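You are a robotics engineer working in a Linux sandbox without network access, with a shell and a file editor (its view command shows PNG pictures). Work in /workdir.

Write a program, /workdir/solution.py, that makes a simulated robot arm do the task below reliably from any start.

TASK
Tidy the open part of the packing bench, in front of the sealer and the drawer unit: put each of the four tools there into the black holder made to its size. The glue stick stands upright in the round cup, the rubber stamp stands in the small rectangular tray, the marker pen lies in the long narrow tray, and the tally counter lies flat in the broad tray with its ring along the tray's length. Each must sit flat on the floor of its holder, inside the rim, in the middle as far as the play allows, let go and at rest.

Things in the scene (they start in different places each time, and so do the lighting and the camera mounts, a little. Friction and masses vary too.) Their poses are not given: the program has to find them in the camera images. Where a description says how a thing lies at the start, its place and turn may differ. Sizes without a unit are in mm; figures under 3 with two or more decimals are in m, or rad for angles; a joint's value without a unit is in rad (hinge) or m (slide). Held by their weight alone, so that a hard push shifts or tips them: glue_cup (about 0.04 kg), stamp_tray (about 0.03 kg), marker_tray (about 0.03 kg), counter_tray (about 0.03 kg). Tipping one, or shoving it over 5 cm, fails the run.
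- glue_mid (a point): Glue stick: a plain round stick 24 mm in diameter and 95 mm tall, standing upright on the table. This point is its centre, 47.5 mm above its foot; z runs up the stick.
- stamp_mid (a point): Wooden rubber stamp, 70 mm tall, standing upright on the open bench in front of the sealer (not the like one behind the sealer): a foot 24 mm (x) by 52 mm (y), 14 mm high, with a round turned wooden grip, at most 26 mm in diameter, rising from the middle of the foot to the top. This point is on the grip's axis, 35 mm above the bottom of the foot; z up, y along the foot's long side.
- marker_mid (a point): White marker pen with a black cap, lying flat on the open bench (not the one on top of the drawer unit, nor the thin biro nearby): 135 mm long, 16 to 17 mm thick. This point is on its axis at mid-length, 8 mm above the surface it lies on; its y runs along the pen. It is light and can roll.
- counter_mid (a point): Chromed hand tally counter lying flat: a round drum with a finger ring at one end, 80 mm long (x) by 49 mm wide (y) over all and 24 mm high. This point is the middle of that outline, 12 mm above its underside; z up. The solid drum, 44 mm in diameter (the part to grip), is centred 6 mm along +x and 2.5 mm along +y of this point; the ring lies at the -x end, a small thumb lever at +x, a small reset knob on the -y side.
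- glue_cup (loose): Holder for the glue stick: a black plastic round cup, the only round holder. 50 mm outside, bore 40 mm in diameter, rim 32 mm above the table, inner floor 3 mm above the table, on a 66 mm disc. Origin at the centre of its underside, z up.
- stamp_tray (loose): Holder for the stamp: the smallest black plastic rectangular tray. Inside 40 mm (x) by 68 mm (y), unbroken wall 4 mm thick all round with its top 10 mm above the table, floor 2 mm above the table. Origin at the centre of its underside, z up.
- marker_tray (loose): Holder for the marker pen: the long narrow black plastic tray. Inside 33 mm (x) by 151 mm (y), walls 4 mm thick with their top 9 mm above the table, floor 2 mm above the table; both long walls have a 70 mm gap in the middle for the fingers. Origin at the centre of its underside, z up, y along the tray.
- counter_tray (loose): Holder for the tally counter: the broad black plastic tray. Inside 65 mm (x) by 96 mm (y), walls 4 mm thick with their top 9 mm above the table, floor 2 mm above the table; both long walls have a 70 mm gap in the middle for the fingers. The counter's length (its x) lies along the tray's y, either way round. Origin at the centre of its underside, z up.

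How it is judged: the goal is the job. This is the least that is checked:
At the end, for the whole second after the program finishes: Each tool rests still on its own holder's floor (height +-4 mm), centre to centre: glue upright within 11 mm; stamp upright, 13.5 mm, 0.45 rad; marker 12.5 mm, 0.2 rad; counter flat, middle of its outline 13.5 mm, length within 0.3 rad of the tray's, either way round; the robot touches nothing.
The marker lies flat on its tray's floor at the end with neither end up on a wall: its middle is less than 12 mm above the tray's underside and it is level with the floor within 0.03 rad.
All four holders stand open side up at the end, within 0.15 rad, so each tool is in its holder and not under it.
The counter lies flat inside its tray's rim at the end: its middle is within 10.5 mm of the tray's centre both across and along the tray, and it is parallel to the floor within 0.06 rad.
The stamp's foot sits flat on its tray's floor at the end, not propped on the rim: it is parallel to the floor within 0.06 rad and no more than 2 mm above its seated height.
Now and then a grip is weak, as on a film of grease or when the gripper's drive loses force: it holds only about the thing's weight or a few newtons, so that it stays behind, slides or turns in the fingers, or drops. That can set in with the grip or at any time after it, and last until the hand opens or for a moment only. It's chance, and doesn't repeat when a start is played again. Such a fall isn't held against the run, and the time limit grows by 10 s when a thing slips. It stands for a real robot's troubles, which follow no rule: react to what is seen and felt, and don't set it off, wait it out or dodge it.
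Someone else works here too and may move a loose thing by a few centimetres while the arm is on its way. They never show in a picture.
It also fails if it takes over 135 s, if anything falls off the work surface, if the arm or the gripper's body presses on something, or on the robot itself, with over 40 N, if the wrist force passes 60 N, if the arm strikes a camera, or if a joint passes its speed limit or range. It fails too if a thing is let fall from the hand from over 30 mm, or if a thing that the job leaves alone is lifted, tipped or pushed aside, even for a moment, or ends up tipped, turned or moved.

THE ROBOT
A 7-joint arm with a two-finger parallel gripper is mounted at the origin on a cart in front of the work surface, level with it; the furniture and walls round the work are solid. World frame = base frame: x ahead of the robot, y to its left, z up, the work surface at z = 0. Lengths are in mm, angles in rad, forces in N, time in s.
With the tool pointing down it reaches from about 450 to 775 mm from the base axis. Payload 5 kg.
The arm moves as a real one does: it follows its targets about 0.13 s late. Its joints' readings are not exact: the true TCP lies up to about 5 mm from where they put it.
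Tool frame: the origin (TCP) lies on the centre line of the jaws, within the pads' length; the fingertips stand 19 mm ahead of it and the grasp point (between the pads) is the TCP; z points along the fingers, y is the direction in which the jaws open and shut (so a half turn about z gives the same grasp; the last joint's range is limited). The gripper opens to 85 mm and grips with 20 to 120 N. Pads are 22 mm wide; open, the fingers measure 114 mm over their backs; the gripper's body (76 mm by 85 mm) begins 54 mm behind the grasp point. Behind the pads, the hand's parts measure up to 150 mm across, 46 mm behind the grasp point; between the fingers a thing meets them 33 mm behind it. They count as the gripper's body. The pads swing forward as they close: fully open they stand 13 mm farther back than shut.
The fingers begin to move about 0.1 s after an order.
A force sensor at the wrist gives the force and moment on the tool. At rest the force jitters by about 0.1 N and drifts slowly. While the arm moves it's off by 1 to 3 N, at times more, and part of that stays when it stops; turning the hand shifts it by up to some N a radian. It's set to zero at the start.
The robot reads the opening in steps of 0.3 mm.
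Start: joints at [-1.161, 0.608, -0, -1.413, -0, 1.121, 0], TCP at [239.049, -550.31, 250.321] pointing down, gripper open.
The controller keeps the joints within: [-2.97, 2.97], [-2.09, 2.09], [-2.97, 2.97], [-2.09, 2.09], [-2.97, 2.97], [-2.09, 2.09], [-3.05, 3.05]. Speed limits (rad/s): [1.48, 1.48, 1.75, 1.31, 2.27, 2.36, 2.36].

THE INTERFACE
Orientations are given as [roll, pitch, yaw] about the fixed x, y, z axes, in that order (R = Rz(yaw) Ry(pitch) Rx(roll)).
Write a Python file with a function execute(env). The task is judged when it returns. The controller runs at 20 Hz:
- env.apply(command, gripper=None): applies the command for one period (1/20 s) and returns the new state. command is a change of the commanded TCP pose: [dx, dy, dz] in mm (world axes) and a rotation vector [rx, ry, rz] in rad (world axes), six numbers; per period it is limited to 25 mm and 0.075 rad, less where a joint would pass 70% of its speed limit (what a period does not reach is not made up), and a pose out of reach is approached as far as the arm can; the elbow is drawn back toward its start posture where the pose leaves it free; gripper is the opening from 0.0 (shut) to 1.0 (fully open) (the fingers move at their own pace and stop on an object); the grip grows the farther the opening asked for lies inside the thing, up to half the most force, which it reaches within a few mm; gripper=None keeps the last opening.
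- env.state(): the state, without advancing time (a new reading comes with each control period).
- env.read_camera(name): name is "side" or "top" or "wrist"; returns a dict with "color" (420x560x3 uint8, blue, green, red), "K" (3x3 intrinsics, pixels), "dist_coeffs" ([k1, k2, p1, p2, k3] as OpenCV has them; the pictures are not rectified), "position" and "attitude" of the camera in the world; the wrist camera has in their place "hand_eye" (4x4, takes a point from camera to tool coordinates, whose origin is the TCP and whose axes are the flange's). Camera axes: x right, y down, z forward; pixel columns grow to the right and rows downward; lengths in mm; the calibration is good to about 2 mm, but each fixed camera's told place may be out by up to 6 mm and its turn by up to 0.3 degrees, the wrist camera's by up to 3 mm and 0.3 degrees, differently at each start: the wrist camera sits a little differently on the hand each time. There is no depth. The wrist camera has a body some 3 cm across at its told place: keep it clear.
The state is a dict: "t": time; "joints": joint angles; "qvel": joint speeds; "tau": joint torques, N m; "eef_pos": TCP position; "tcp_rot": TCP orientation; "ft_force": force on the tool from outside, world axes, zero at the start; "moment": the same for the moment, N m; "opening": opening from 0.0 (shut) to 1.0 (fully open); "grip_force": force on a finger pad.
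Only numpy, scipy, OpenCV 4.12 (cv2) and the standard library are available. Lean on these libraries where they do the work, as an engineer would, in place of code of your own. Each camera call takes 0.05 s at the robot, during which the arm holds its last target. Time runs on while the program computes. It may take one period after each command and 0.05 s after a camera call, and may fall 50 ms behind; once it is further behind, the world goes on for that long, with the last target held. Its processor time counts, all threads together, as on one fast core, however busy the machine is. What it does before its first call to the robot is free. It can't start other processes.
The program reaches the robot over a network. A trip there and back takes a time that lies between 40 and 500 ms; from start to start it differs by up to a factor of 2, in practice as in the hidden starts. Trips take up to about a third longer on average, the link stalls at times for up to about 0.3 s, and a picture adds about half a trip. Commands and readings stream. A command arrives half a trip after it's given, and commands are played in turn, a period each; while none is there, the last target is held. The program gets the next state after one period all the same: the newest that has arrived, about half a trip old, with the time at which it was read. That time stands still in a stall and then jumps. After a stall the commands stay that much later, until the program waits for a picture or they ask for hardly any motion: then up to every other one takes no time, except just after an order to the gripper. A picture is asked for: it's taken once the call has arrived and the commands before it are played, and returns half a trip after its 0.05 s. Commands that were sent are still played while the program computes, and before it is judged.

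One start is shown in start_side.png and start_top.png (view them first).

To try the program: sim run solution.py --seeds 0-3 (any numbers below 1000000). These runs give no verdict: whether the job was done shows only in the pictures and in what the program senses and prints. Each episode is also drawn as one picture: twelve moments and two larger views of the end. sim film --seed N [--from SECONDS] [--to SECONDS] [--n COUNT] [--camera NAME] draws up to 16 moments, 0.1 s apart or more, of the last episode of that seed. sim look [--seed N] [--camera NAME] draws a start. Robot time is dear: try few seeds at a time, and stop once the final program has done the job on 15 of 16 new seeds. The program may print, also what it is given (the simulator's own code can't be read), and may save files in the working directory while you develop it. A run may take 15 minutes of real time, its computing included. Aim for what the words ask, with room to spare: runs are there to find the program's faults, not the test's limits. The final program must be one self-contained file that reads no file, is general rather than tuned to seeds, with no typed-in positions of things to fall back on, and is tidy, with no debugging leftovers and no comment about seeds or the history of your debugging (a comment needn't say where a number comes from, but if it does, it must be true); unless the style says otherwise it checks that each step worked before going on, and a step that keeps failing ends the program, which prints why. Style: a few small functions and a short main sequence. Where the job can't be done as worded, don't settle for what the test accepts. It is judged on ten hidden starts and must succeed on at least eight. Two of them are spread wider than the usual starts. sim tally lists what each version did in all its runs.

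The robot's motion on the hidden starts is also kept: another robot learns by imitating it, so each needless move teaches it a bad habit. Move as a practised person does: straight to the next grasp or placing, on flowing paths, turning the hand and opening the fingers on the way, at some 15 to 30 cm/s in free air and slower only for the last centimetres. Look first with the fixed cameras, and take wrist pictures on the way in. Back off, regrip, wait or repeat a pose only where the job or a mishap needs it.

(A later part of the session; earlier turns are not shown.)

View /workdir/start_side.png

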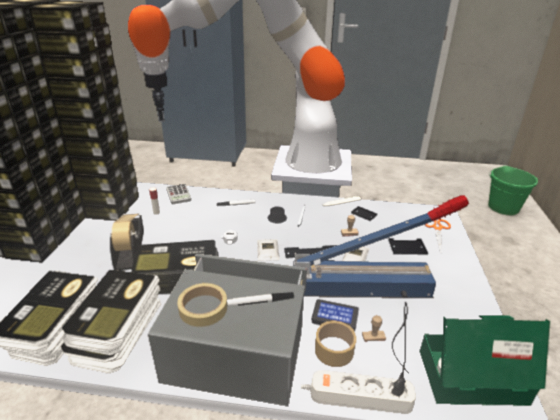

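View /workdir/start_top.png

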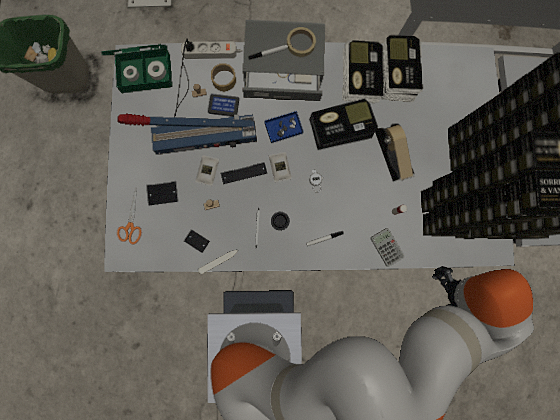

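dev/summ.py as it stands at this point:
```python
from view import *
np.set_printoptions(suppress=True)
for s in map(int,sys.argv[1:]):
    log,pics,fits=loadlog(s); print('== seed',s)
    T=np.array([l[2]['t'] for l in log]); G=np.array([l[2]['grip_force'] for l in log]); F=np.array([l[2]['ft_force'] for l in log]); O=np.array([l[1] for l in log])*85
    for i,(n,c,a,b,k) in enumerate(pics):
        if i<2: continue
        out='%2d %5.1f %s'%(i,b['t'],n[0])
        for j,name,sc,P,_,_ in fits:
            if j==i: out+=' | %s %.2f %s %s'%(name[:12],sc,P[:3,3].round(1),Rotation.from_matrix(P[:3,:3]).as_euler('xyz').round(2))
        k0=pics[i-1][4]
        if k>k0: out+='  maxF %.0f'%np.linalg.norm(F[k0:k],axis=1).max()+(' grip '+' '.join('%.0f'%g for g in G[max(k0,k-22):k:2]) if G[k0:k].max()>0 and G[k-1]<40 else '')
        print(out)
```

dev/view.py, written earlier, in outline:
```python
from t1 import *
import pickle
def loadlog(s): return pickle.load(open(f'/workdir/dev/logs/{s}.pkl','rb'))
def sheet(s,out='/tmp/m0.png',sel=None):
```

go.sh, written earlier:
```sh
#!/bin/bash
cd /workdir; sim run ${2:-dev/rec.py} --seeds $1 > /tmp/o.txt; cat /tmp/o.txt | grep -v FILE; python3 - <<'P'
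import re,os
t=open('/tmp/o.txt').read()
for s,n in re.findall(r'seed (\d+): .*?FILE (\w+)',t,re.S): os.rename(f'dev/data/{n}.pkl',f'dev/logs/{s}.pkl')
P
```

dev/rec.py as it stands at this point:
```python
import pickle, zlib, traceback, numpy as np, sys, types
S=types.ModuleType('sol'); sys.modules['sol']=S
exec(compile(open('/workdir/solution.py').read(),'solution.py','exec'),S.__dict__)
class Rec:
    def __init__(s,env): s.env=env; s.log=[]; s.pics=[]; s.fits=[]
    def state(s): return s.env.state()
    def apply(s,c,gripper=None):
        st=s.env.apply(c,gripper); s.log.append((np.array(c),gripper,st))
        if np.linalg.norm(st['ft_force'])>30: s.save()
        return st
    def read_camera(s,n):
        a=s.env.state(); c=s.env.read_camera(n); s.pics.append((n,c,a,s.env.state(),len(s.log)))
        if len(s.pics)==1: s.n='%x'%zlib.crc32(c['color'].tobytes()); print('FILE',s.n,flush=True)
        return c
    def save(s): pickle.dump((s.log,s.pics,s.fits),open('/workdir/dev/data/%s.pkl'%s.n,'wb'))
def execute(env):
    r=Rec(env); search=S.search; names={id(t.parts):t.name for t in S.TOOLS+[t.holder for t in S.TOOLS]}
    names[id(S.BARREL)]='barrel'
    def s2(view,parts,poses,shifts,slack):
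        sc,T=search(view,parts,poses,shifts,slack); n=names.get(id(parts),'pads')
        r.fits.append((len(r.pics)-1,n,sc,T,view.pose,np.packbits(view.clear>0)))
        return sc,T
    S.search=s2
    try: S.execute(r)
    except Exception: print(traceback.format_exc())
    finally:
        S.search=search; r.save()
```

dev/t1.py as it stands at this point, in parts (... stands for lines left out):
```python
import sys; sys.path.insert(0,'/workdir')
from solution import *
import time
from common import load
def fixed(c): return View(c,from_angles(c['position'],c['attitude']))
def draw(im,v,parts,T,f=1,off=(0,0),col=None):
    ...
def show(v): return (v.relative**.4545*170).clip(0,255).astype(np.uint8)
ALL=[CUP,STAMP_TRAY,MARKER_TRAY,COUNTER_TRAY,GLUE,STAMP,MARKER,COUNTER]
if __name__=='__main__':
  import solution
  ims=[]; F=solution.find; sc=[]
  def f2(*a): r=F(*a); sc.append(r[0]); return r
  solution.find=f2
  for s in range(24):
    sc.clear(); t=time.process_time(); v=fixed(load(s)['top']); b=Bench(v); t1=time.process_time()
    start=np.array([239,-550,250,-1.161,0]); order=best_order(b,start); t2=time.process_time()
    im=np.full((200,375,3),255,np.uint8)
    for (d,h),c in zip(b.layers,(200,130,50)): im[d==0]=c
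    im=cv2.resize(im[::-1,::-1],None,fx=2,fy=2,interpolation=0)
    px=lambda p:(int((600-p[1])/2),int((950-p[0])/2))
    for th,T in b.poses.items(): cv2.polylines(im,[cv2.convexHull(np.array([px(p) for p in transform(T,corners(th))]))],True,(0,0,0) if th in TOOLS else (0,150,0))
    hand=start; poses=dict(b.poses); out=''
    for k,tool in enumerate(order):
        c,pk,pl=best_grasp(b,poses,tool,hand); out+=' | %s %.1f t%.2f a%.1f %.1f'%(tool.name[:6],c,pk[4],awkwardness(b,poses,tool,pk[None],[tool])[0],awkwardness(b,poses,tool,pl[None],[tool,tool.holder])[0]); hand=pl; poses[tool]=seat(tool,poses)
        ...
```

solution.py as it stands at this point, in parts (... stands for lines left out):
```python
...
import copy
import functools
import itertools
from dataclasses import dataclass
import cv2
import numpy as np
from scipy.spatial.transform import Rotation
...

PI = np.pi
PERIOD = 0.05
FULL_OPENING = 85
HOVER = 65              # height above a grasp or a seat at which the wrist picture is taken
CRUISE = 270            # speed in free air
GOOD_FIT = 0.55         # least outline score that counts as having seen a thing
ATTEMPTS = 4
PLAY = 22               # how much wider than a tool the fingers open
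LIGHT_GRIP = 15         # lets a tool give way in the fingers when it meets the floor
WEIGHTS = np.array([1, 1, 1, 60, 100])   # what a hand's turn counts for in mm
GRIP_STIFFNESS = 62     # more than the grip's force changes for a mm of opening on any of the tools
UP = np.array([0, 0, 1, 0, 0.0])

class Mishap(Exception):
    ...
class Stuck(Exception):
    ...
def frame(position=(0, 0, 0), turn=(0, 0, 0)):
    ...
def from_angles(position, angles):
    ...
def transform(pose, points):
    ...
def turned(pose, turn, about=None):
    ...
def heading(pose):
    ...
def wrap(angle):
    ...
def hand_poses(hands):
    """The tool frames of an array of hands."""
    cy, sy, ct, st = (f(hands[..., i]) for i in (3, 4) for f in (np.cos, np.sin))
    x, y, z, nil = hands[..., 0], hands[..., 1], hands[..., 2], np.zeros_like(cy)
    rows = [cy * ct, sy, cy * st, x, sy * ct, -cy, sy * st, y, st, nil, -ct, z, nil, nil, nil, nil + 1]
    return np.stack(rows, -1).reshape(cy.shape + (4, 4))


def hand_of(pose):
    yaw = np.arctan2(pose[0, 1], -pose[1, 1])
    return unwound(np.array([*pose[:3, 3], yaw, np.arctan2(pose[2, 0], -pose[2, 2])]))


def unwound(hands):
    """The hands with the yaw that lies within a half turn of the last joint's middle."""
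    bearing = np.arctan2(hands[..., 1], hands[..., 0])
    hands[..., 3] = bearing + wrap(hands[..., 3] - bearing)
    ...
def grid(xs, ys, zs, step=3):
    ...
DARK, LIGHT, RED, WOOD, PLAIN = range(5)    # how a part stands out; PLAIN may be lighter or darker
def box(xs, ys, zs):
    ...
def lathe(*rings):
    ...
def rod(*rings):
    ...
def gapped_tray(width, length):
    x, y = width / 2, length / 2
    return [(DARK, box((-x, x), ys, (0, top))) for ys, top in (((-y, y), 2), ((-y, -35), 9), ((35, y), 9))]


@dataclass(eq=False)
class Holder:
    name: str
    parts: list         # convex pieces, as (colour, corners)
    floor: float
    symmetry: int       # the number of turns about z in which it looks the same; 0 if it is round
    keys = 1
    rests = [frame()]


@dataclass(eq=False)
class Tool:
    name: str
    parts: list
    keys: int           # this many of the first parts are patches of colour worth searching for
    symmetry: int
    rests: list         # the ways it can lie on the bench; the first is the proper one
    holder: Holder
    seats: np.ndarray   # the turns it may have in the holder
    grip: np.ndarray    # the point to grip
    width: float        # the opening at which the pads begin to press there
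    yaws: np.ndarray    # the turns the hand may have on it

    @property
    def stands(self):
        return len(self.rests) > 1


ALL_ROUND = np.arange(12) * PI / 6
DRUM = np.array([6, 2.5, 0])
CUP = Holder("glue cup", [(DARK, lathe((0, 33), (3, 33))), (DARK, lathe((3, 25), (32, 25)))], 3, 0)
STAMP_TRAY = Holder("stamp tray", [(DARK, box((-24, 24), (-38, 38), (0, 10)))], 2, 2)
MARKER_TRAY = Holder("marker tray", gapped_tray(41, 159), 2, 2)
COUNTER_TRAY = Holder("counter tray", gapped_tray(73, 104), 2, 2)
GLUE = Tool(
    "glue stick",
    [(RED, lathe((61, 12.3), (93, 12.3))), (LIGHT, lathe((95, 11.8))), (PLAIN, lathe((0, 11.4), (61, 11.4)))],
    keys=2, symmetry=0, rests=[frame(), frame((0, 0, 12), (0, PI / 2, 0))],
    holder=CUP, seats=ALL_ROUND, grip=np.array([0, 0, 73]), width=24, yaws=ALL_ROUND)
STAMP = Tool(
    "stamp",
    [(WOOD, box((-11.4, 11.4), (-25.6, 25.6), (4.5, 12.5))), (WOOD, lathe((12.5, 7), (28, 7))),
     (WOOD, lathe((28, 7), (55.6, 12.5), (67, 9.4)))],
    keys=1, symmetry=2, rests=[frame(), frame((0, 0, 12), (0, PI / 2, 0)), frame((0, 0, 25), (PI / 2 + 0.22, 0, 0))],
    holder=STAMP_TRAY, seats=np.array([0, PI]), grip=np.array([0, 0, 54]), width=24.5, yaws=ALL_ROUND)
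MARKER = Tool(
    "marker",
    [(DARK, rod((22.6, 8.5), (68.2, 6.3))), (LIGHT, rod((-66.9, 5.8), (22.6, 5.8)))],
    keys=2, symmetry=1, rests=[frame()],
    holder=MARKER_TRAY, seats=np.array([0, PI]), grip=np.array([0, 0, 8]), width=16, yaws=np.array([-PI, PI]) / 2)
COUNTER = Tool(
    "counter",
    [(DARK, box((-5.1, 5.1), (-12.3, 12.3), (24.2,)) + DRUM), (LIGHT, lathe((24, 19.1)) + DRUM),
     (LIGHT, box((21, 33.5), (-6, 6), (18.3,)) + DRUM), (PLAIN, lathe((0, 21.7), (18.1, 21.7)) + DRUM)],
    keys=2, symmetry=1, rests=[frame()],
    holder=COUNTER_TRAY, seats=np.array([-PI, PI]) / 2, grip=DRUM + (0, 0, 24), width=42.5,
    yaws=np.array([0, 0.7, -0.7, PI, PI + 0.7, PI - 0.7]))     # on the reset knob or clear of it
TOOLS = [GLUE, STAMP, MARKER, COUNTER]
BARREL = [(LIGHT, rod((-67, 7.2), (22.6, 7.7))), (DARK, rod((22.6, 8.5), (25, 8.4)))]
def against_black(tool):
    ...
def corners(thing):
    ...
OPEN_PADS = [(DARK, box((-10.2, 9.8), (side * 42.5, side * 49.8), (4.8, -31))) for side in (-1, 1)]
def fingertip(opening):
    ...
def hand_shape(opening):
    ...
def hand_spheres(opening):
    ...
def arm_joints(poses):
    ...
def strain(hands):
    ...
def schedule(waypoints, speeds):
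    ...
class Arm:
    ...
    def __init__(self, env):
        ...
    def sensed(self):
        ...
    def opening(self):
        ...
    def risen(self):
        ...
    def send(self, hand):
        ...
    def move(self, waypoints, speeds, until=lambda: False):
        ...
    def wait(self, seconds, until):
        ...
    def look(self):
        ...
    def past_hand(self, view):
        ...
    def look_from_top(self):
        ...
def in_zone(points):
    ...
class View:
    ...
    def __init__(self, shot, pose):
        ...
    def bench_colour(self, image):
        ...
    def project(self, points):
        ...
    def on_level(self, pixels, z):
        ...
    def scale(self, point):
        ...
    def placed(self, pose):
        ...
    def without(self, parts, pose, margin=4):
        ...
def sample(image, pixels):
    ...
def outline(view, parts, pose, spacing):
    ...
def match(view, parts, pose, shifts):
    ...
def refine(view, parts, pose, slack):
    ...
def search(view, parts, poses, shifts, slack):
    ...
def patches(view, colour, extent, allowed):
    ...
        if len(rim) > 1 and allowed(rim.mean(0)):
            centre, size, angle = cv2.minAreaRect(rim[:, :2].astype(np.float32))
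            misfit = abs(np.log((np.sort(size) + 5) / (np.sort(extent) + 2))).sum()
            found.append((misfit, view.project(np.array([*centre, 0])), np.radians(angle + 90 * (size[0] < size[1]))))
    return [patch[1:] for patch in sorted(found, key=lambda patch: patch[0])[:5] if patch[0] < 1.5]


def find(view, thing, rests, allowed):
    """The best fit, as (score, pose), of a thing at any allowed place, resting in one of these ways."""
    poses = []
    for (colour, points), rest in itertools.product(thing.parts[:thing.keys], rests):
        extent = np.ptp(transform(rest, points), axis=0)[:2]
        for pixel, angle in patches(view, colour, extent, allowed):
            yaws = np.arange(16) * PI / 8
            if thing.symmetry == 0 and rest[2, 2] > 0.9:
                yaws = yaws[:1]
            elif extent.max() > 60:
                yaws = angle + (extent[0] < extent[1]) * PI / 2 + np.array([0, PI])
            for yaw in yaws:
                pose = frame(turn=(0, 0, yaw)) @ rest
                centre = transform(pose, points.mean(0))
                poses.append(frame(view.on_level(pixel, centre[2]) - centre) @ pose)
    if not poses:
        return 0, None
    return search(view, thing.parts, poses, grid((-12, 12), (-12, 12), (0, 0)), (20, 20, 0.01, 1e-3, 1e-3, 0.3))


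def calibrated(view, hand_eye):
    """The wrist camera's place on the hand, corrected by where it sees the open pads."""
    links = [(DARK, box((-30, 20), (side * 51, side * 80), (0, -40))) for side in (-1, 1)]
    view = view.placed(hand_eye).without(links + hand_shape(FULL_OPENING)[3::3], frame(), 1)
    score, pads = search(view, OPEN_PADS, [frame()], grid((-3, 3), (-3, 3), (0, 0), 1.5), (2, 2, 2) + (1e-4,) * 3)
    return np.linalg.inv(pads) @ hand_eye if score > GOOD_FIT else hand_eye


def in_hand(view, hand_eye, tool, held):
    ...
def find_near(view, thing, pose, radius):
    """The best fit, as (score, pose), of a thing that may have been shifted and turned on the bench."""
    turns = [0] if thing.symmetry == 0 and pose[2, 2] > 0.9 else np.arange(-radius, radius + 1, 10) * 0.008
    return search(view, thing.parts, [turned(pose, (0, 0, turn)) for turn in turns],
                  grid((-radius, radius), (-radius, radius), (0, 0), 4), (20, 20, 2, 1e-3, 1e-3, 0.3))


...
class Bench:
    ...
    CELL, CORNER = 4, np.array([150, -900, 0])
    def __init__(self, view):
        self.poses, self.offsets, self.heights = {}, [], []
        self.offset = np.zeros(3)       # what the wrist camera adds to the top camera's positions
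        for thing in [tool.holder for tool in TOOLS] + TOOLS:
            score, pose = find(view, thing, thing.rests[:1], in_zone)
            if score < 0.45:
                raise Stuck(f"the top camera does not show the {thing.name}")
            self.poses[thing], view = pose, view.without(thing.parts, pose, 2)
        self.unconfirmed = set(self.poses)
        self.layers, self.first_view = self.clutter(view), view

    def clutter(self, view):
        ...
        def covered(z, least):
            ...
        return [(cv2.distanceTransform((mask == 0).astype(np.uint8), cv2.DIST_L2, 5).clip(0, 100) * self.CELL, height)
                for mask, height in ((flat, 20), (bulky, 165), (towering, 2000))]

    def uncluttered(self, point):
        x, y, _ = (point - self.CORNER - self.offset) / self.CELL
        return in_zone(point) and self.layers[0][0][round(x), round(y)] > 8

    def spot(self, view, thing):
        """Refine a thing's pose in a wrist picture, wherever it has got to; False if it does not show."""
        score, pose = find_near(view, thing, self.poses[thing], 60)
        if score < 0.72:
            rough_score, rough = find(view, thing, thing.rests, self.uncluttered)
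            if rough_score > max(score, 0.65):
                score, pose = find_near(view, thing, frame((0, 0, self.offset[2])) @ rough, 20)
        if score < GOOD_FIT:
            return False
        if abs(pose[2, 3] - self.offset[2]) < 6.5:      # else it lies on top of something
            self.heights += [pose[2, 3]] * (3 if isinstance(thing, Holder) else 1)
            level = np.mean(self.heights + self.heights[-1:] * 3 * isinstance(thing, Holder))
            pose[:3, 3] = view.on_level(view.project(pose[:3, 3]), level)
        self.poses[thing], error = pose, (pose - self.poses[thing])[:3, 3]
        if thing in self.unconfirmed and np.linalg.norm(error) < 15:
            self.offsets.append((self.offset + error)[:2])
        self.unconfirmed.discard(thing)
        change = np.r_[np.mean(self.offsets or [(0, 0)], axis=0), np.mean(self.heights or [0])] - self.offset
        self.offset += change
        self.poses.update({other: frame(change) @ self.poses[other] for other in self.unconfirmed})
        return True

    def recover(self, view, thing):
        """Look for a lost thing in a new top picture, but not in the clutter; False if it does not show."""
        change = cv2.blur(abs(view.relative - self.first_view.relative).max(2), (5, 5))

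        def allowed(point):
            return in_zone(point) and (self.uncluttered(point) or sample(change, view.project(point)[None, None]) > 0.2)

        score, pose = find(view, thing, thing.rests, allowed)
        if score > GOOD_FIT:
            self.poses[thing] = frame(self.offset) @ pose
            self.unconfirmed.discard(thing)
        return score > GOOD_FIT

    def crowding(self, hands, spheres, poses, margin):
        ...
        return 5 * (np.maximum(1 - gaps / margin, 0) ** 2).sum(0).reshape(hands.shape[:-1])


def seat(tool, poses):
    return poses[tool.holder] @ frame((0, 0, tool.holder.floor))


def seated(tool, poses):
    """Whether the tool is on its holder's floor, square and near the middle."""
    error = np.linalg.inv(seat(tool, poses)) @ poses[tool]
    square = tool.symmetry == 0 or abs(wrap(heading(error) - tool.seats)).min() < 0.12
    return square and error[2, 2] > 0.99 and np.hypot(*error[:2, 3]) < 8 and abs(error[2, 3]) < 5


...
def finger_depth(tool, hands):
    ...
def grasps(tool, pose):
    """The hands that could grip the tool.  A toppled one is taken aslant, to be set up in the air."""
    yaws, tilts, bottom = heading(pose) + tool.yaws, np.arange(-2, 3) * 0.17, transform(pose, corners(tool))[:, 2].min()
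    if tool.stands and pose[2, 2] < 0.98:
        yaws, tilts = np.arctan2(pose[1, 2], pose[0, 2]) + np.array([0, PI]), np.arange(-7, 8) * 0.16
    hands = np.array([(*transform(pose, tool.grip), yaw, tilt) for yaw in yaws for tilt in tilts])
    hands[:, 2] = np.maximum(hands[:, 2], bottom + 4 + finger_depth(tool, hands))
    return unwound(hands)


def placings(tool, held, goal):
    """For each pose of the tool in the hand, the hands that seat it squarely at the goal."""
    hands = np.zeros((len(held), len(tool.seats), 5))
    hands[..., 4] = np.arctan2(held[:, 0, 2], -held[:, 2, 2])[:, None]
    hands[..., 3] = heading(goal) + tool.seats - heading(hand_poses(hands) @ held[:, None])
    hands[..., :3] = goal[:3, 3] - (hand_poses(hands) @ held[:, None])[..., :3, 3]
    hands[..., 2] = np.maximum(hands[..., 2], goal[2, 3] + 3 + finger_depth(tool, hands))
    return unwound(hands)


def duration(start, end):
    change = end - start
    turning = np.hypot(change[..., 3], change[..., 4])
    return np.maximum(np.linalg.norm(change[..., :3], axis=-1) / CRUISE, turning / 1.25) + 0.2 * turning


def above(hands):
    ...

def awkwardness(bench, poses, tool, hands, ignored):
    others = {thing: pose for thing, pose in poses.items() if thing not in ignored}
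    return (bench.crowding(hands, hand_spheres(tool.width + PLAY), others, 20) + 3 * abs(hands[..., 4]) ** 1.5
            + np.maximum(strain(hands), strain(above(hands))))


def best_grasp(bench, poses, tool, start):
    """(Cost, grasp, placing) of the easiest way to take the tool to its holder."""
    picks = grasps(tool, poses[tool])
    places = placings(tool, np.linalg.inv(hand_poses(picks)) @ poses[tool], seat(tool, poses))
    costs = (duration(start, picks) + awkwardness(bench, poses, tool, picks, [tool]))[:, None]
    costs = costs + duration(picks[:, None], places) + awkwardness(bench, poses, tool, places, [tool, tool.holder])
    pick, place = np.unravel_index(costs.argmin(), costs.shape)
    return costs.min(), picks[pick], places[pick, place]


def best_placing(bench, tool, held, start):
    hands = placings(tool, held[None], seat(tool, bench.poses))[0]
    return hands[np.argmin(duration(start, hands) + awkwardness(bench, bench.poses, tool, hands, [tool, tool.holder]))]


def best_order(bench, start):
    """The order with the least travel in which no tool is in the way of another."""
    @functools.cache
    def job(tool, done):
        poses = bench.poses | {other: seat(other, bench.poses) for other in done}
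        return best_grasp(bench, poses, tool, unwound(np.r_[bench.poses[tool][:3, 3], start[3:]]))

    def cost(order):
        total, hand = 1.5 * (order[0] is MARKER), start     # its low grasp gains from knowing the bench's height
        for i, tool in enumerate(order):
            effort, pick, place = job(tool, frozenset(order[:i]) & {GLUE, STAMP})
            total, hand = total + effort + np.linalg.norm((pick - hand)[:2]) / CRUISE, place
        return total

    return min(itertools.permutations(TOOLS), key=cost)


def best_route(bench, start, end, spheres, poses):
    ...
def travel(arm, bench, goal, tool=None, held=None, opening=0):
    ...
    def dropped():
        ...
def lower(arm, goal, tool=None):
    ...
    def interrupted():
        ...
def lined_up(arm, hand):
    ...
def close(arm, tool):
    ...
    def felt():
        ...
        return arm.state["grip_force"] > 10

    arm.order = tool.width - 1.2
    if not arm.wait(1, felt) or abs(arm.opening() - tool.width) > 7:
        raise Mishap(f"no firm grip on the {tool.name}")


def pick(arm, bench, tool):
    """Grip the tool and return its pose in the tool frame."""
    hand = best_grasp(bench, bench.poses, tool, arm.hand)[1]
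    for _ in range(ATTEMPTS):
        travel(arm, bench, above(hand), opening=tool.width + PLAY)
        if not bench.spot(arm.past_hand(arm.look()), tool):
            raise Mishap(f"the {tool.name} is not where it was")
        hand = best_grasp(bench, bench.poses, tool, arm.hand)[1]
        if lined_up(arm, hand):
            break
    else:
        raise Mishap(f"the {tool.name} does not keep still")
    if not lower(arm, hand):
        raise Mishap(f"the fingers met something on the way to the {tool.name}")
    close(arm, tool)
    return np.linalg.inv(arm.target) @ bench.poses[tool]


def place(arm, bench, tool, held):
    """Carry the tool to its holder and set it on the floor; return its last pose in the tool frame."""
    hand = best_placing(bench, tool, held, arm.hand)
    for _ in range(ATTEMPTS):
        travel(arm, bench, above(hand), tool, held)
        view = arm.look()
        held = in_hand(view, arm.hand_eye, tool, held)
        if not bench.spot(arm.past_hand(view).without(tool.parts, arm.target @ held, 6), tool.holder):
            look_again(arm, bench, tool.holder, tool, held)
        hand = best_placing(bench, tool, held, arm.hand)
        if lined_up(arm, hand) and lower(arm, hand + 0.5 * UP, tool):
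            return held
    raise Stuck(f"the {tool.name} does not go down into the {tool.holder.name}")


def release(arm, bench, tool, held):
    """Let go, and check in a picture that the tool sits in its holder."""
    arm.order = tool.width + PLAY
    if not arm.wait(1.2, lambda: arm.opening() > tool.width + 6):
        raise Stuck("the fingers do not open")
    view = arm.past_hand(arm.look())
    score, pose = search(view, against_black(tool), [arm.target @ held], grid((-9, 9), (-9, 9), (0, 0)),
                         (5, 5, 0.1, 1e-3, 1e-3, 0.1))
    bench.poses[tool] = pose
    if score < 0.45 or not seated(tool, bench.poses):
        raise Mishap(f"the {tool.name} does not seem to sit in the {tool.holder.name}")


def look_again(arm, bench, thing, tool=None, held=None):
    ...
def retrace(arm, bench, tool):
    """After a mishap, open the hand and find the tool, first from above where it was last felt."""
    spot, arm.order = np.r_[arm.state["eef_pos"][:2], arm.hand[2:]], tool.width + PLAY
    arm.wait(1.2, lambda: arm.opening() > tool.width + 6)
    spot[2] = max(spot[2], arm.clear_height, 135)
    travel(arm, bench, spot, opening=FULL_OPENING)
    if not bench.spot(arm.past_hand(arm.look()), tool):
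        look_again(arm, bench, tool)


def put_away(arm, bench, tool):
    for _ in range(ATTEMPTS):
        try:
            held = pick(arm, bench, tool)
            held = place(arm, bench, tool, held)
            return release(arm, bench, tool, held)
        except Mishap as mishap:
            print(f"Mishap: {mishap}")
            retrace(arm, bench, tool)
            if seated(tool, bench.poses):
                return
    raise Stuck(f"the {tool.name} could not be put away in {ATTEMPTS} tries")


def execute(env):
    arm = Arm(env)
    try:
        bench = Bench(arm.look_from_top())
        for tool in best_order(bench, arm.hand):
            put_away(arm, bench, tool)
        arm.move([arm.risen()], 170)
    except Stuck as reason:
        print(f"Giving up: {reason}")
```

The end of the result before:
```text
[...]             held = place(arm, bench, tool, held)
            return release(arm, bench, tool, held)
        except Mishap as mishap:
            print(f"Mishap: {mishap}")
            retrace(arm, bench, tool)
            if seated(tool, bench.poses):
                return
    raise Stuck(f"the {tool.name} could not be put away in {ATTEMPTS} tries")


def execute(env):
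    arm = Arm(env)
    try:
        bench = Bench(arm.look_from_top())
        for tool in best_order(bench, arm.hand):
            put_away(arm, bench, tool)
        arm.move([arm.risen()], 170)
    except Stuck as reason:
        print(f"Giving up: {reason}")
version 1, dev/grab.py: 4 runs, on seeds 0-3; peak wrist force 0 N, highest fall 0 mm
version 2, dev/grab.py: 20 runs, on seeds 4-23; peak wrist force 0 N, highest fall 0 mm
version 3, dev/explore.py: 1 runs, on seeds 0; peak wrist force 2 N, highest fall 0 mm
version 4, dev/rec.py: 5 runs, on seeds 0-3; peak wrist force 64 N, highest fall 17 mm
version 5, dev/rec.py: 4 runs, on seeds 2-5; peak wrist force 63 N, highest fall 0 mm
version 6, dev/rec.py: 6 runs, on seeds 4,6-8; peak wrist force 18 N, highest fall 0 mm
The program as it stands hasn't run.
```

```bash
cd /workdir; python3 - <<'E'
s=open('solution.py').read()
def rep(a,b,n=1):
    global s
    assert s.count(a)==n,(s.count(a),a); s=s.replace(a,b)
a=s.index("def find(view"); b=s.index("def calibrated(")
s=s[:a]+'''def find(view, thing, rest, allowed):
    """The best fit, as (score, pose), of a thing that rests in this way at any allowed place."""
    poses = []
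    for colour, points in thing.parts[:thing.keys]:
        extent = np.ptp(transform(rest, points), axis=0)[:2]
        for pixel, angle in patches(view, colour, extent, allowed):
            yaws = np.arange(16) * PI / 8
            if thing.symmetry == 0 and rest[2, 2] > 0.9:
                yaws = yaws[:1]
            elif extent.max() > 60:
                yaws = angle + (extent[0] < extent[1]) * PI / 2 + np.array([0, PI])
            for yaw in yaws:
                pose = frame(turn=(0, 0, yaw)) @ rest
                centre = transform(pose, points.mean(0))
                poses.append(frame(view.on_level(pixel, centre[2]) - centre) @ pose)
    if not poses:
        return 0, rest
    reach = 30 if thing is STAMP and rest[2, 2] < 0.9 else 12     # its foot and its grip make one patch
    return search(view, thing.parts, poses, grid((-reach, reach), (-reach, reach), (0, 0)),
                  (20, 20, 0.01, 1e-3, 1e-3, 0.3))


def best_fit(fits):
    return max(fits, key=lambda fit: fit[0])


'''+s[b:]
rep("find(view, thing, thing.rests[:1], in_zone)","find(view, thing, thing.rests[0], in_zone)")
rep('''    def spot(self, view, thing):''','''    def spot(self, view, thing, fallen=False):''')
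rep('''        if score < 0.72:
            rough_score, rough = find(view, thing, thing.rests, self.uncluttered)
            if rough_score > max(score, 0.65):
                score, pose = find_near(view, thing, frame((0, 0, self.offset[2])) @ rough, 20)
''','''        if fallen or score < 0.68:
            rough = [find(view, thing, frame((0, 0, self.offset[2])) @ rest, self.uncluttered) for rest in thing.rests]
            score, pose = best_fit([(score, pose)] + [find_near(view, thing, fit[1], 12) for fit in rough if fit[0] > 0.6])
''')
rep("score, pose = find(view, thing, thing.rests, allowed)","score, pose = best_fit(find(view, thing, rest, allowed) for rest in thing.rests)")
rep("np.arange(-radius, radius + 1, 10) * 0.008","np.arange(-(radius // 10), radius // 10 + 1) * 0.08")
rep("if not bench.spot(arm.past_hand(arm.look()), tool):\n        look_again","if not bench.spot(arm.past_hand(arm.look()), tool, fallen=True):\n        look_again")
rep("def pick(arm, bench, tool):","def pick(arm, bench, tool, fallen):")
rep("if not bench.spot(arm.past_hand(arm.look()), tool):\n            raise","if not bench.spot(arm.past_hand(arm.look()), tool, fallen):\n            raise")
rep('''    for _ in range(ATTEMPTS):
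        try:
            held = pick(arm, bench, tool)''','''    for attempt in range(ATTEMPTS):
        try:
            held = pick(arm, bench, tool, fallen=attempt > 0)''')
open('solution.py','w').write(s)
s=open('dev/rec.py').read()
s=s.replace("def execute(env):\n    r=Rec(env);","def execute(env):\n    r=Rec(env); hook(r);").replace("class Rec:","def hook(r): pass\nclass Rec:")
open('dev/rec.py','w').write(s)
open('dev/drop.py','w').write(s+'''
DROP={'glue stick':0.5,'stamp':0.5}
place0=S.place
def hook(r):
    """Development only: let go of some tools part-way through their first carry."""
    todo=dict(DROP); apply0=r.apply; st={'goal':None,'n':0}
    def place(arm,bench,tool,held):
        if tool.name in todo:
            g=bench.poses[tool.holder][:2,3]; st.update(goal=g,d=np.linalg.norm(g-arm.hand[:2])*todo.pop(tool.name),arm=arm,w=tool.width)
        return place0(arm,bench,tool,held)
    def apply(c,gripper=None):
        if st['goal'] is not None and np.linalg.norm(st['goal']-st['arm'].hand[:2])<st['d']: st.update(goal=None,n=5)
        if st['n']: st['n']-=1; gripper=(st['w']+2)/85
        return apply0(c,gripper)
    r.apply=apply; S.place=place
''')
E
sed -i 's/r=F(\*a); sc.append(r\[0\]); return r/r=F(*a); sc.append(r[0]); return r/' dev/t1.py; dev/go.sh 7-8 dev/drop.py; cd dev; python3 summ.py 7 8 | cut -c1-330
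```

```text
seed 7: ran (37.79 s, 2.16 s of it while the program computed)
  peaks (forces smoothed over 0.04 s; joint_speed as a share of its limit): {'wrist_N': 3.13, 'joint_speed': 0.56}
  printed:
    Mishap: the glue stick slipped from the fingers
    Mishap: the glue stick is not where it was
    Mishap: the glue stick is not where it was
    Mishap: the glue stick is not where it was
    Giving up: the glue stick could not be put away in 4 tries
seed 8: ran (12.98 s, 0.94 s of it while the program computed)
  peaks (forces smoothed over 0.04 s; joint_speed as a share of its limit): {'wrist_N': 4.0, 'joint_speed': 0.52}
  printed:
    Mishap: the stamp slipped from the fingers
    Giving up: the stamp is nowhere to be seen
seed 7 drawn, picture: /workdir/pics/film_42_7.png
seed 8 drawn, picture: /workdir/pics/film_42_8.png
2 run
== seed 7
 2   3.3 w | glue stick 0.81 [ 437.9 -349.5    1. ] [ 0.   -0.   -0.09]  maxF 4
 3   7.9 w | glue stick 0.32 [ 464.8 -370.3    1.1] [ 0.   -0.   -0.05] | glue stick 0.43 [ 699.8 -307.1    1. ] [ 0.   -0.   -0.08] | glue stick 0.98 [ 639.8 -341.6   13. ] [-3.01  1.57 -2.54] | glue stick 0.98 [ 640.7 -341.9    9.2] [-3.06  1.57 -2.58]  maxF 4 grip 0 0 0 0 0 0 0 0 0 0 0
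 4  10.5 w | glue stick 0.34 [ 636.1 -345.1    7.2] [-3.08  1.57 -2.58] | glue stick 0.17 [ 716.4 -305.6    1. ] [ 0.   -0.    0.07] | glue stick 0.31 [ 639.  -342.9   13. ] [ 3.    1.57 -2.8 ]  maxF 3
 5  13.4 w | glue stick 0.47 [ 636.8 -343.1    8.3] [-3.06  1.57 -2.58] | glue stick 0.32 [ 714.8 -304.1    1. ] [-0.   -0.   -0.09] | glue stick 0.47 [ 638.9 -342.    13. ] [-2.82  1.57 -2.35]  maxF 3
 6  17.0 t | glue stick 0.47 [ 703.2 -308.4    0. ] [-0.    0.   -0.02] | glue stick 0.79 [ 642.  -342.1   12. ] [2.6  1.57 3.07]  maxF 3
 7  20.6 w | glue stick 0.29 [ 638.6 -343.2   12.2] [ 2.93  1.57 -2.87] | glue stick 0.17 [ 735.8 -306.8    1. ] [ 0.   -0.   -0.09] | glue stick 0.28 [ 639.1 -342.9   13. ] [ 3.07  1.57 -2.73]  maxF 3
 8  23.2 w | glue stick 0.44 [ 638.2 -342.5   11.2] [-2.93  1.57 -2.46] | glue stick 0.34 [ 715.8 -304.4    1. ] [-0.   -0.   -0.08] | glue stick 0.44 [ 639. -342.   13.] [-2.87  1.57 -2.4 ]  maxF 3
 9  26.8 t | glue stick 0.48 [ 703.2 -308.3    0. ] [-0.    0.   -0.02] | glue stick 0.79 [ 642.  -341.9   12. ] [2.52 1.57 2.99]  maxF 2
10  30.3 w | glue stick 0.28 [ 638.6 -343.2   12.2] [ 2.96  1.57 -2.84] | glue stick 0.17 [ 736.1 -306.7    1. ] [ 0.   -0.   -0.04] | glue stick 0.28 [ 639.1 -342.9   13. ] [ 3.04  1.57 -2.76]  maxF 3
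11  32.8 w | glue stick 0.44 [ 638.  -342.3   11.3] [-2.94  1.57 -2.47] | glue stick 0.36 [ 715.8 -304.5    1. ] [-0.   -0.   -0.05] | glue stick 0.44 [ 638.8 -341.9   13. ] [-2.87  1.57 -2.4 ]  maxF 3
12  36.4 t | glue stick 0.48 [ 703.2 -308.4    0. ] [-0.    0.   -0.01] | glue stick 0.80 [ 642.1 -342.3   12. ] [2.44 1.57 2.91]  maxF 3
== seed 8
 2   3.6 w | stamp 0.94 [ 481.7 -164.7    0.8] [-0.   -0.    2.54]  maxF 4
 3   8.1 w | stamp 0.01 [ 533.7 -120.7    0.8] [-0.   -0.    2.62] | stamp 0.35 [627.7  -0.8   0.8] [-0.    0.    0.43]  maxF 4 grip 0 0 0 0 0 0 0 0 0 0 0
 4  11.5 t | stamp 0.54 [628.7 -10.9   0. ] [0.   0.   0.71] | stamp 0.31 [386.2 283.8  25. ] [ 1.79  0.   -0.1 ]  maxF 3
```

```bash
cd /workdir/dev; python3 view.py 7 "[3,4,5]" >/dev/null; cp /tmp/m0.png /tmp/a.png; python3 view.py 8 "[2,3,4]" > /dev/null; python3 -c "
import cv2,numpy as np
from view import *
log,pics,fits=loadlog(8)
z=cv2.resize(pics[4][1]['color'][130:235,200:340],(560,420),interpolation=cv2.INTER_CUBIC)
b=cv2.imread('/tmp/m0.png'); b[:,:560]=z
cv2.imwrite('/tmp/m0.png',np.vstack([cv2.imread('/tmp/a.png'),b]))"
```

View /tmp/m0.png

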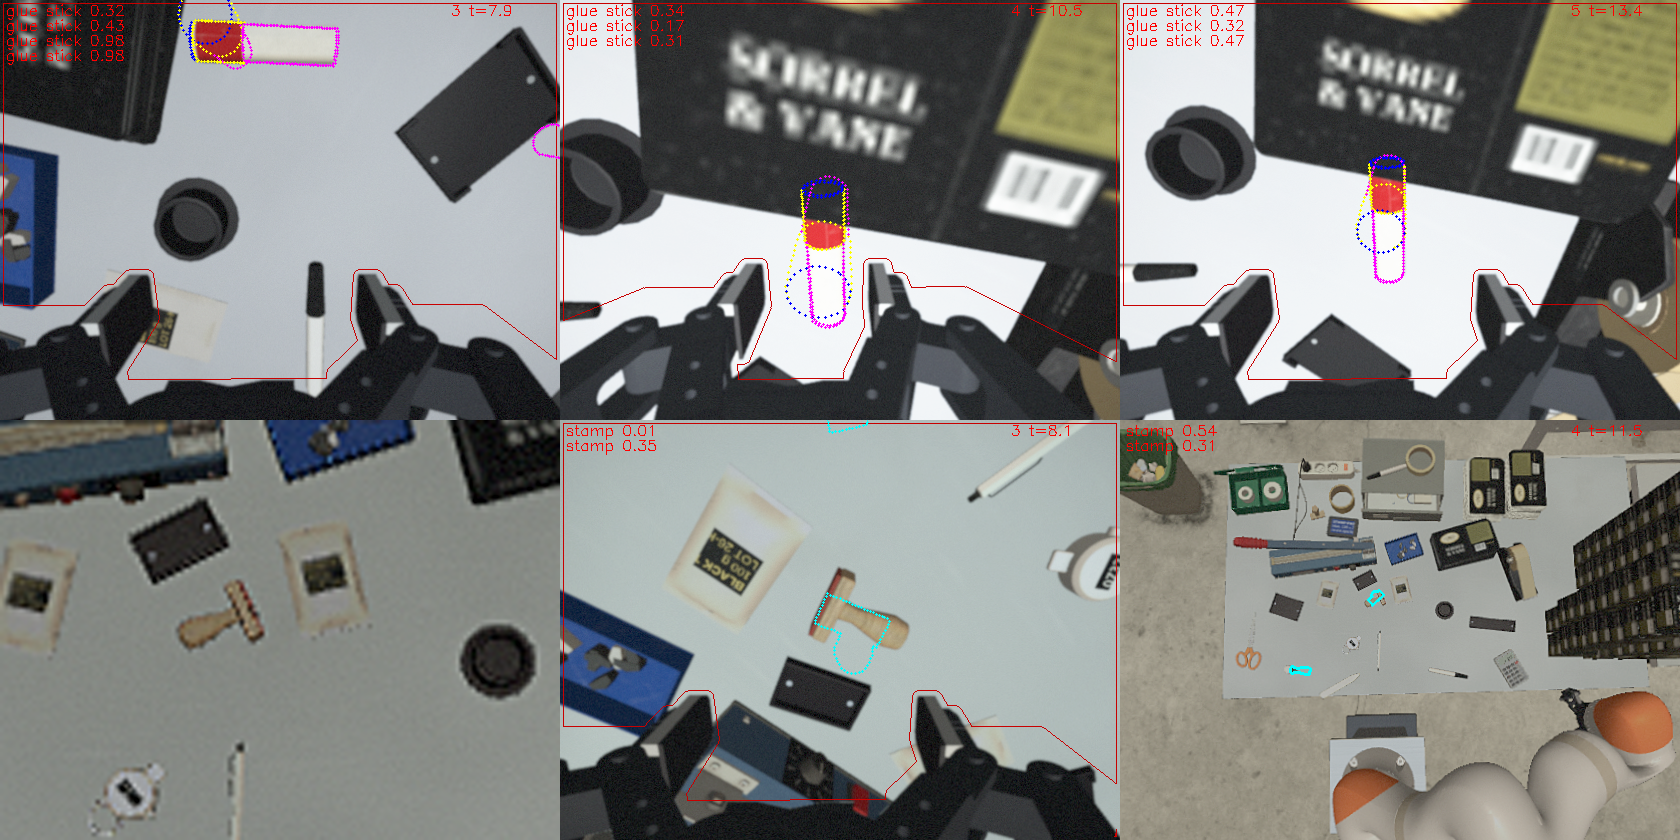

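```bash
cd /workdir; python3 - <<'E'
s=open('solution.py').read()
def rep(a,b,n=1):
    global s
    assert s.count(a)==n,(s.count(a),a); s=s.replace(a,b)
# seeding by colour
rep("    keys = 1\n","    keys = [DARK]\n")
rep("    keys: int           # this many of the first parts are patches of colour worth searching for\n","    keys: list          # the colours to search for\n")
rep("keys=2, symmetry=0","keys=[RED, LIGHT], symmetry=0"); rep("keys=1, symmetry=2","keys=[WOOD], symmetry=2"); rep("keys=2, symmetry=1","keys=[DARK, LIGHT], symmetry=1",2)
rep('''    for colour, points in thing.parts[:thing.keys]:
''','''    for colour in thing.keys:
        points = np.concatenate([points for own, points in thing.parts if own == colour])
''')
rep("            elif extent.max() > 60:","            elif extent.max() > 70:")
rep("                centre = transform(pose, points.mean(0))\n","                centre = transform(pose, (points.min(0) + points.max(0)) / 2)\n")
rep('''    reach = 30 if thing is STAMP and rest[2, 2] < 0.9 else 12     # its foot and its grip make one patch
    return search(view, thing.parts, poses, grid((-reach, reach), (-reach, reach), (0, 0)),
                  (20, 20, 0.01, 1e-3, 1e-3, 0.3))
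''','''    return search(view, thing.parts, poses, grid((-12, 12), (-12, 12), (0, 0)), (20, 20, 0.01, 1e-3, 1e-3, 0.3))
''')
# heights
a=s.index("        if abs(pose[2, 3] - self.offset[2]) < 6.5:"); b=s.index("        self.poses[thing], error = pose,")
s=s[:a]+'''        origin = max(thing.rests, key=lambda rest: rest[2, :3] @ pose[2, :3])[2, 3]
        if abs(pose[2, 3] - origin - self.offset[2]) < 6.5:     # else it lies on top of something
            own = [] if fallen else [pose[2, 3] - origin] * (3 if isinstance(thing, Holder) else 1)
            self.heights += own
            pose[:3, 3] = view.on_level(view.project(pose[:3, 3]), origin + np.mean(self.heights + own))
'''+s[b:]
rep('''def hand_of(pose):
    yaw = np.arctan2(pose[0, 1], -pose[1, 1])
    return unwound(np.array([*pose[:3, 3], yaw, np.arctan2(pose[2, 0], -pose[2, 2])]))
''','''def hand_of(poses):
    yaw, tilt = np.arctan2(poses[..., 0, 1], -poses[..., 1, 1]), np.arctan2(poses[..., 2, 0], -poses[..., 2, 2])
    return unwound(np.concatenate([poses[..., :3, 3], np.stack([yaw, tilt], -1)], -1))
''')
rep("np.arange(-7, 8) * 0.16","np.arange(-8, 9) * 0.15")
rep("    if tool.stands and pose[2, 2] < 0.98:\n","    if toppled(tool, pose):\n")
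rep('''def seated(''','''def toppled(tool, pose):
    return len(tool.rests) > 1 and pose[2, 2] < 0.98


def seated(''')
rep('''
    @property
    def stands(self):
        return len(self.rests) > 1
''','')
a=s.index("def placings("); b=s.index("def duration(")
s=s[:a]+'''def placings(tool, held, goals):
    """For each pose of the tool in the hand, the hands that bring it to each of the goal poses."""
    hands = hand_of(goals @ np.linalg.inv(held)[:, None])
    hands[..., :3] += (goals - hand_poses(hands) @ held[:, None])[..., :3, 3]
    floor = transform(goals[0], corners(tool))[:, 2].min()
    hands[..., 2] = np.maximum(hands[..., 2], floor + 3.5 + finger_depth(tool, hands))
    return hands


def seats(tool, poses):
    return np.array([turned(seat(tool, poses), (0, 0, turn)) for turn in tool.seats])


def stopovers(bench, tool):
    """(Extra cost, goal poses) of standing a toppled tool on a free spot, and of laying it there crosswise."""
    pose, others = bench.poses[tool], {thing: pose for thing, pose in bench.poses.items() if thing is not tool}
    spots = np.array([(r * np.cos(a), r * np.sin(a), bench.offset[2], a, 0)
                      for r in (490, 530, 570) for a in np.arange(-0.7, 0.6, 0.05)])
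    spot = spots[np.argmin(bench.crowding(spots, np.zeros((1, 4)), others, 130)
                           + np.linalg.norm(spots[:, :3] - pose[:3, 3], axis=1) / CRUISE)]
    rest = max(tool.rests[1:], key=lambda rest: rest[2, :3] @ pose[2, :3])
    lying = frame(spot[:3], (0, 0, spot[3] - np.arctan2(rest[1, 2], rest[0, 2]))) @ rest @ frame((0, 0, -40))
    return [(3, np.array([frame(spot[:3], (0, 0, turn)) for turn in ALL_ROUND])),
            (8, np.array([turned(lying, (0, 0, turn), spot[:3]) for turn in (-PI / 2, PI / 2)]))]


'''+s[b:]
rep("@ rest @ frame((0, 0, -40))","@ rest")
rep('''    lying = frame(spot[:3], (0, 0, spot[3] - np.arctan2(rest[1, 2], rest[0, 2]))) @ rest
''','''    lying = frame(spot[:3], (0, 0, spot[3] - np.arctan2(rest[1, 2], rest[0, 2]))) @ frame(-40 * rest[:3, 2] * (1, 1, 0)) @ rest
''')
a=s.index("def best_grasp("); b=s.index("def best_order(")
s=s[:a]+'''def best_grasp(bench, poses, tool, start, goals):
    """(Cost, grasp, placing) of the easiest way to take the tool to one of the goal poses."""
    picks = grasps(tool, poses[tool])
    places = placings(tool, np.linalg.inv(hand_poses(picks)) @ poses[tool], goals)
    costs = (duration(start, picks) + awkwardness(bench, poses, tool, picks, [tool]))[:, None]
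    costs = costs + duration(picks[:, None], places) + awkwardness(bench, poses, tool, places, [tool, tool.holder])
    pick, place = np.unravel_index(costs.argmin(), costs.shape)
    return costs.min(), picks[pick], places[pick, place]


def best_start(bench, tool, start):
    """The grasp to make now, and the goal poses of a stopover if the tool cannot go straight to its holder."""
    options = [(0, None)] + (stopovers(bench, tool) if toppled(tool, bench.poses[tool]) else [])
    plans = [best_grasp(bench, bench.poses, tool, start, seats(tool, bench.poses) if goals is None else goals)
             for _, goals in options]
    best = np.argmin([extra + plan[0] for (extra, _), plan in zip(options, plans)])
    return plans[best][1], options[best][1]


def best_placing(bench, tool, held, start, stopover):
    hands = placings(tool, held[None], seats(tool, bench.poses) if stopover is None else stopover)[0]
    return hands[np.argmin(duration(start, hands) + awkwardness(bench, bench.poses, tool, hands, [tool, tool.holder]))]


'''+s[b:]
rep("unwound(np.r_[bench.poses[tool][:3, 3], start[3:]]))","unwound(np.r_[poses[tool][:3, 3], start[3:]]), seats(tool, poses))")
rep('''    """Grip the tool and return its pose in the tool frame."""
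    hand = best_grasp(bench, bench.poses, tool, arm.hand)[1]''','''    """Grip the tool; return its pose in the tool frame and the stopover, if it needs one."""
    hand, stopover = best_start(bench, tool, arm.hand)''')
rep("        hand = best_grasp(bench, bench.poses, tool, arm.hand)[1]","        hand, stopover = best_start(bench, tool, arm.hand)")
rep("    return np.linalg.inv(arm.target) @ bench.poses[tool]\n","    return np.linalg.inv(arm.target) @ bench.poses[tool], stopover\n")
rep("def place(arm, bench, tool, held):","def place(arm, bench, tool, held, stopover):")
rep("Carry the tool to its holder and set it on the floor;","Carry the tool to its holder or its stopover and set it down;")
rep("best_placing(bench, tool, held, arm.hand)","best_placing(bench, tool, held, arm.hand, stopover)",2)
rep('''        if not bench.spot(arm.past_hand(view).without(tool.parts, arm.target @ held, 6), tool.holder):
''','''        view = arm.past_hand(view).without(tool.parts, arm.target @ held, 6)
        if stopover is None and not bench.spot(view, tool.holder):
''')
rep('does not go down into the {tool.holder.name}','cannot be set down')
rep("Let go, and check in a picture that the tool sits in its holder.","Let go, and see in a picture where the tool has come to rest.")
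rep('''    if score < 0.45 or not seated(tool, bench.poses):
        raise Mishap(f"the {tool.name} does not seem to sit in the {tool.holder.name}")
''','''    if score < 0.45:
        raise Mishap(f"the {tool.name} is not where it was let go")
''')
a=s.index("def put_away("); b=s.index("def execute(")
s=s[:a]+'''def put_away(arm, bench, tool):
    for attempt in range(ATTEMPTS):
        try:
            held, stopover = pick(arm, bench, tool, fallen=attempt > 0)
            release(arm, bench, tool, place(arm, bench, tool, held, stopover))
        except Mishap as mishap:
            print(f"Mishap: {mishap}")
            retrace(arm, bench, tool)
        if seated(tool, bench.poses):
            return
    raise Stuck(f"the {tool.name} is not in the {tool.holder.name} after {ATTEMPTS} tries")


'''+s[b:]
rep("ATTEMPTS = 4","ATTEMPTS = 6")
open('solution.py','w').write(s)
s=open('dev/drop.py').read().replace("def place(arm,bench,tool,held):","def place(arm,bench,tool,held,so):").replace("place0(arm,bench,tool,held)","place0(arm,bench,tool,held,so)").replace("        if tool.name in todo:","        print('carry',tool.name,'stopover',None if so is None else (len(so),so[0,:3,3].round()),arm.hand.round(2))\n        if tool.name in todo:")
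open('dev/drop.py','w').write(s)
s=open('dev/t1.py').read().replace("best_grasp(b,poses,tool,hand)","best_grasp(b,poses,tool,hand,seats(tool,poses))")
open('dev/t1.py','w').write(s)
E
cd dev; python3 t1.py | cut -c1-200; cat > t9.py <<'E'
from t1 import *
from collections import Counter
rng=np.random.default_rng(0); C=Counter()
for s in range(24):
    b=Bench(fixed(load(s)['top'])); P0=dict(b.poses)
    for tool in (GLUE,STAMP):
      for k in range(4):
        b.poses=dict(P0); u=rng.uniform(.1,.9); p=P0[tool][:3,3]*u+P0[tool.holder][:3,3]*(1-u); p*=max(1,450/np.hypot(*p[:2])); p[:2]+=rng.normal(0,25,2)
        T=frame(p,(0,0,rng.uniform(0,6.3)))@tool.rests[1]
        o={t:q for t,q in P0.items() if t is not tool}
        pts=transform(T,np.array([[0,0,z] for z in(0,35,70)],float)); 
        if b.crowding(np.c_[pts,np.zeros((3,2))],np.zeros((1,4)),o,20).max()>0: continue
        b.poses[tool]=T; hand=unwound(np.r_[p[:2],150,0,0.]); seq=''; worst=0
        for it in range(4):
            pk,so=best_start(b,tool,hand); held=np.linalg.inv(hand_poses(pk))@b.poses[tool]; pl=best_placing(b,tool,held,pk,so)
            w=max(awkwardness(b,b.poses,tool,h[None],ig)[0]-3*abs(h[4])**1.5 for h,ig in((pk,[tool]),(pl,[tool,tool.holder]))); worst=max(worst,w)
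            b.poses[tool]=hand_poses(pl)@held; hand=pl; seq+='D' if so is None else 'U' if len(so)>2 else 'L'
            if so is None: break
        C[tool.name,seq,'bad' if worst>4 else 'ok']+=1
for k in sorted(C): print(k,C[k])
E
python3 t9.py
```

```text
0 1.00 1.00 1.00 1.00 0.79 1.00 0.95 0.97 0.82s 0.07s  | glue s 2.3 t0.00 a0.0 0.0 | marker 3.0 t0.00 a0.0 0.0 | stamp 2.3 t0.00 a0.0 0.0 | counte 1.7 t0.00 a0.0 0.0
1 1.00 1.00 0.99 1.00 0.70 1.00 0.95 0.90 0.70s 0.07s  | glue s 3.6 t0.00 a0.0 0.0 | counte 3.7 t0.17 a0.2 0.2 | marker 2.5 t0.00 a0.0 0.0 | stamp 2.3 t0.00 a0.0 0.0
2 1.00 1.00 1.00 1.00 0.77 0.99 0.97 0.90 0.61s 0.07s  | glue s 2.5 t0.00 a0.0 0.0 | stamp 2.8 t0.00 a0.0 0.0 | marker 4.9 t0.00 a0.0 0.0 | counte 2.8 t-0.17 a0.3 0.2
3 1.00 1.00 0.99 1.00 0.70 0.99 1.00 0.97 0.75s 0.07s  | counte 4.2 t0.00 a0.0 0.0 | marker 2.3 t0.00 a0.0 0.0 | stamp 3.0 t0.00 a0.0 0.0 | glue s 1.4 t0.00 a0.0 0.0
4 1.00 1.00 1.00 0.99 0.78 1.00 0.98 0.91 0.62s 0.07s  | counte 3.9 t0.00 a0.0 0.0 | stamp 3.3 t0.00 a0.0 0.0 | glue s 2.2 t0.00 a0.0 0.0 | marker 1.5 t0.00 a0.0 0.0
5 1.00 1.00 1.00 1.00 0.73 1.00 0.98 0.79 0.63s 0.07s  | glue s 4.0 t0.00 a0.0 0.0 | marker 3.2 t0.00 a0.0 0.0 | counte 2.6 t0.00 a0.0 0.0 | stamp 2.4 t0.17 a0.2 0.4
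6 1.00 0.99 1.00 1.00 0.72 0.97 0.96 0.76 0.59s 0.07s  | counte 4.1 t0.00 a0.0 0.0 | stamp 1.8 t0.00 a0.0 0.0 | glue s 3.0 t0.00 a0.0 0.0 | marker 1.4 t0.00 a0.0 0.0
7 1.00 1.00 1.00 1.00 0.72 1.00 1.00 0.83 0.67s 0.07s  | glue s 2.3 t0.00 a0.0 0.0 | marker 2.2 t0.00 a0.0 0.0 | stamp 1.8 t0.00 a0.0 0.0 | counte 3.5 t0.00 a0.0 0.0
8 1.00 1.00 1.00 1.00 0.78 1.00 0.99 0.92 0.62s 0.07s  | stamp 4.5 t-0.17 a0.2 0.3 | counte 3.0 t0.00 a0.0 0.0 | glue s 3.0 t0.00 a0.0 0.0 | marker 1.7 t0.00 a0.0 0.0
9 1.00 1.00 1.00 1.00 0.73 0.99 0.96 0.97 0.65s 0.07s  | stamp 2.5 t0.00 a0.0 0.0 | glue s 2.4 t-0.17 a0.2 0.2 | marker 3.1 t0.00 a0.0 0.0 | counte 2.2 t0.00 a0.0 0.0
10 1.00 1.00 1.00 1.00 0.76 0.99 0.97 0.94 0.64s 0.07s  | counte 3.8 t0.00 a0.0 0.0 | stamp 3.5 t0.00 a0.0 0.0 | glue s 2.5 t0.00 a0.0 0.0 | marker 2.7 t0.00 a0.0 0.0
11 1.00 1.00 1.00 0.99 0.71 0.99 0.93 0.96 0.66s 0.07s  | stamp 3.3 t0.00 a0.0 0.0 | marker 4.9 t0.17 a0.2 0.2 | counte 2.3 t0.00 a0.0 0.0 | glue s 1.7 t0.00 a0.0 0.0
12 1.00 1.00 1.00 0.99 0.75 1.00 0.99 0.90 0.62s 0.08s  | glue s 2.6 t0.00 a0.0 0.0 | marker 2.5 t0.00 a0.0 0.0 | stamp 3.4 t0.00 a0.0 0.0 | counte 2.1 t0.00 a0.0 0.0
13 1.00 1.00 1.00 1.00 0.71 1.00 0.96 0.81 0.56s 0.07s  | counte 4.2 t0.17 a0.2 0.2 | marker 1.7 t0.00 a0.0 0.0 | stamp 2.0 t0.00 a0.0 0.0 | glue s 2.8 t0.00 a0.0 0.0
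14 1.00 1.00 1.00 1.00 0.73 0.99 0.99 0.88 0.64s 0.07s  | glue s 5.7 t-0.17 a0.2 0.2 | stamp 4.4 t-0.17 a0.2 0.2 | marker 2.4 t0.00 a0.0 0.0 | counte 1.3 t0.00 a0.0 0.0
15 1.00 1.00 1.00 0.99 0.76 1.00 1.00 0.80 0.60s 0.07s  | counte 4.5 t0.00 a0.0 0.3 | stamp 1.8 t0.00 a0.0 0.0 | glue s 2.6 t0.00 a0.0 0.0 | marker 1.4 t0.00 a0.0 0.0
16 1.00 1.00 0.99 1.00 0.72 1.00 0.94 0.90 0.59s 0.07s  | stamp 2.7 t0.00 a0.0 0.0 | glue s 3.0 t0.00 a0.0 0.0 | marker 2.8 t0.00 a0.0 0.1 | counte 1.6 t0.00 a0.0 0.0
17 1.00 0.99 1.00 1.00 0.73 1.00 0.94 0.89 0.57s 0.07s  | counte 2.5 t0.00 a0.0 0.4 | glue s 3.1 t0.00 a0.0 0.0 | marker 2.0 t0.00 a0.0 0.0 | stamp 2.4 t0.00 a0.0 0.0
18 1.00 1.00 1.00 1.00 0.79 0.99 0.99 0.98 0.73s 0.07s  | stamp 3.2 t0.00 a0.0 0.0 | glue s 3.2 t-0.17 a0.2 0.2 | counte 2.3 t0.00 a0.1 0.0 | marker 3.3 t0.00 a0.0 0.1
19 1.00 1.00 1.00 1.00 0.78 1.00 0.94 0.78 0.57s 0.07s  | counte 3.3 t0.00 a0.0 0.0 | marker 2.1 t0.00 a0.0 0.0 | glue s 3.0 t0.00 a0.0 0.0 | stamp 2.5 t0.17 a0.2 0.2
20 1.00 1.00 1.00 1.00 0.72 0.97 0.83 0.94 0.73s 0.07s  | stamp 2.8 t0.17 a0.2 0.2 | counte 4.2 t0.17 a0.4 0.2 | glue s 1.8 t0.00 a0.0 0.0 | marker 2.1 t0.00 a0.0 0.0
21 1.00 1.00 0.99 1.00 0.72 0.97 0.93 0.95 0.60s 0.07s  | glue s 2.4 t0.00 a0.0 0.0 | marker 5.1 t-0.34 a2.7 0.6 | counte 2.4 t0.00 a0.0 0.0 | stamp 1.8 t0.00 a0.0 0.0
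22 1.00 1.00 1.00 1.00 0.82 0.99 0.96 0.81 0.72s 0.08s  | counte 2.3 t0.00 a0.0 0.0 | stamp 3.9 t0.00 a0.0 0.0 | marker 1.8 t0.00 a0.0 0.3 | glue s 3.1 t0.00 a0.0 0.0
23 1.00 1.00 1.00 0.99 0.74 1.00 0.93 0.96 0.76s 0.07s  | counte 3.7 t0.00 a0.1 0.5 | marker 4.3 t0.00 a0.0 0.0 | glue s 1.9 t0.00 a0.0 0.0 | stamp 2.4 t0.00 a0.0 0.0
('glue stick', 'D', 'bad') 1
('glue stick', 'D', 'ok') 19
('glue stick', 'LD', 'bad') 2
('glue stick', 'LD', 'ok') 13
('glue stick', 'LLLL', 'bad') 2
('stamp', 'D', 'ok') 13
('stamp', 'LD', 'bad') 2
('stamp', 'LD', 'ok') 8
('stamp', 'LLLL', 'ok') 20
('stamp', 'UD', 'ok') 1
```

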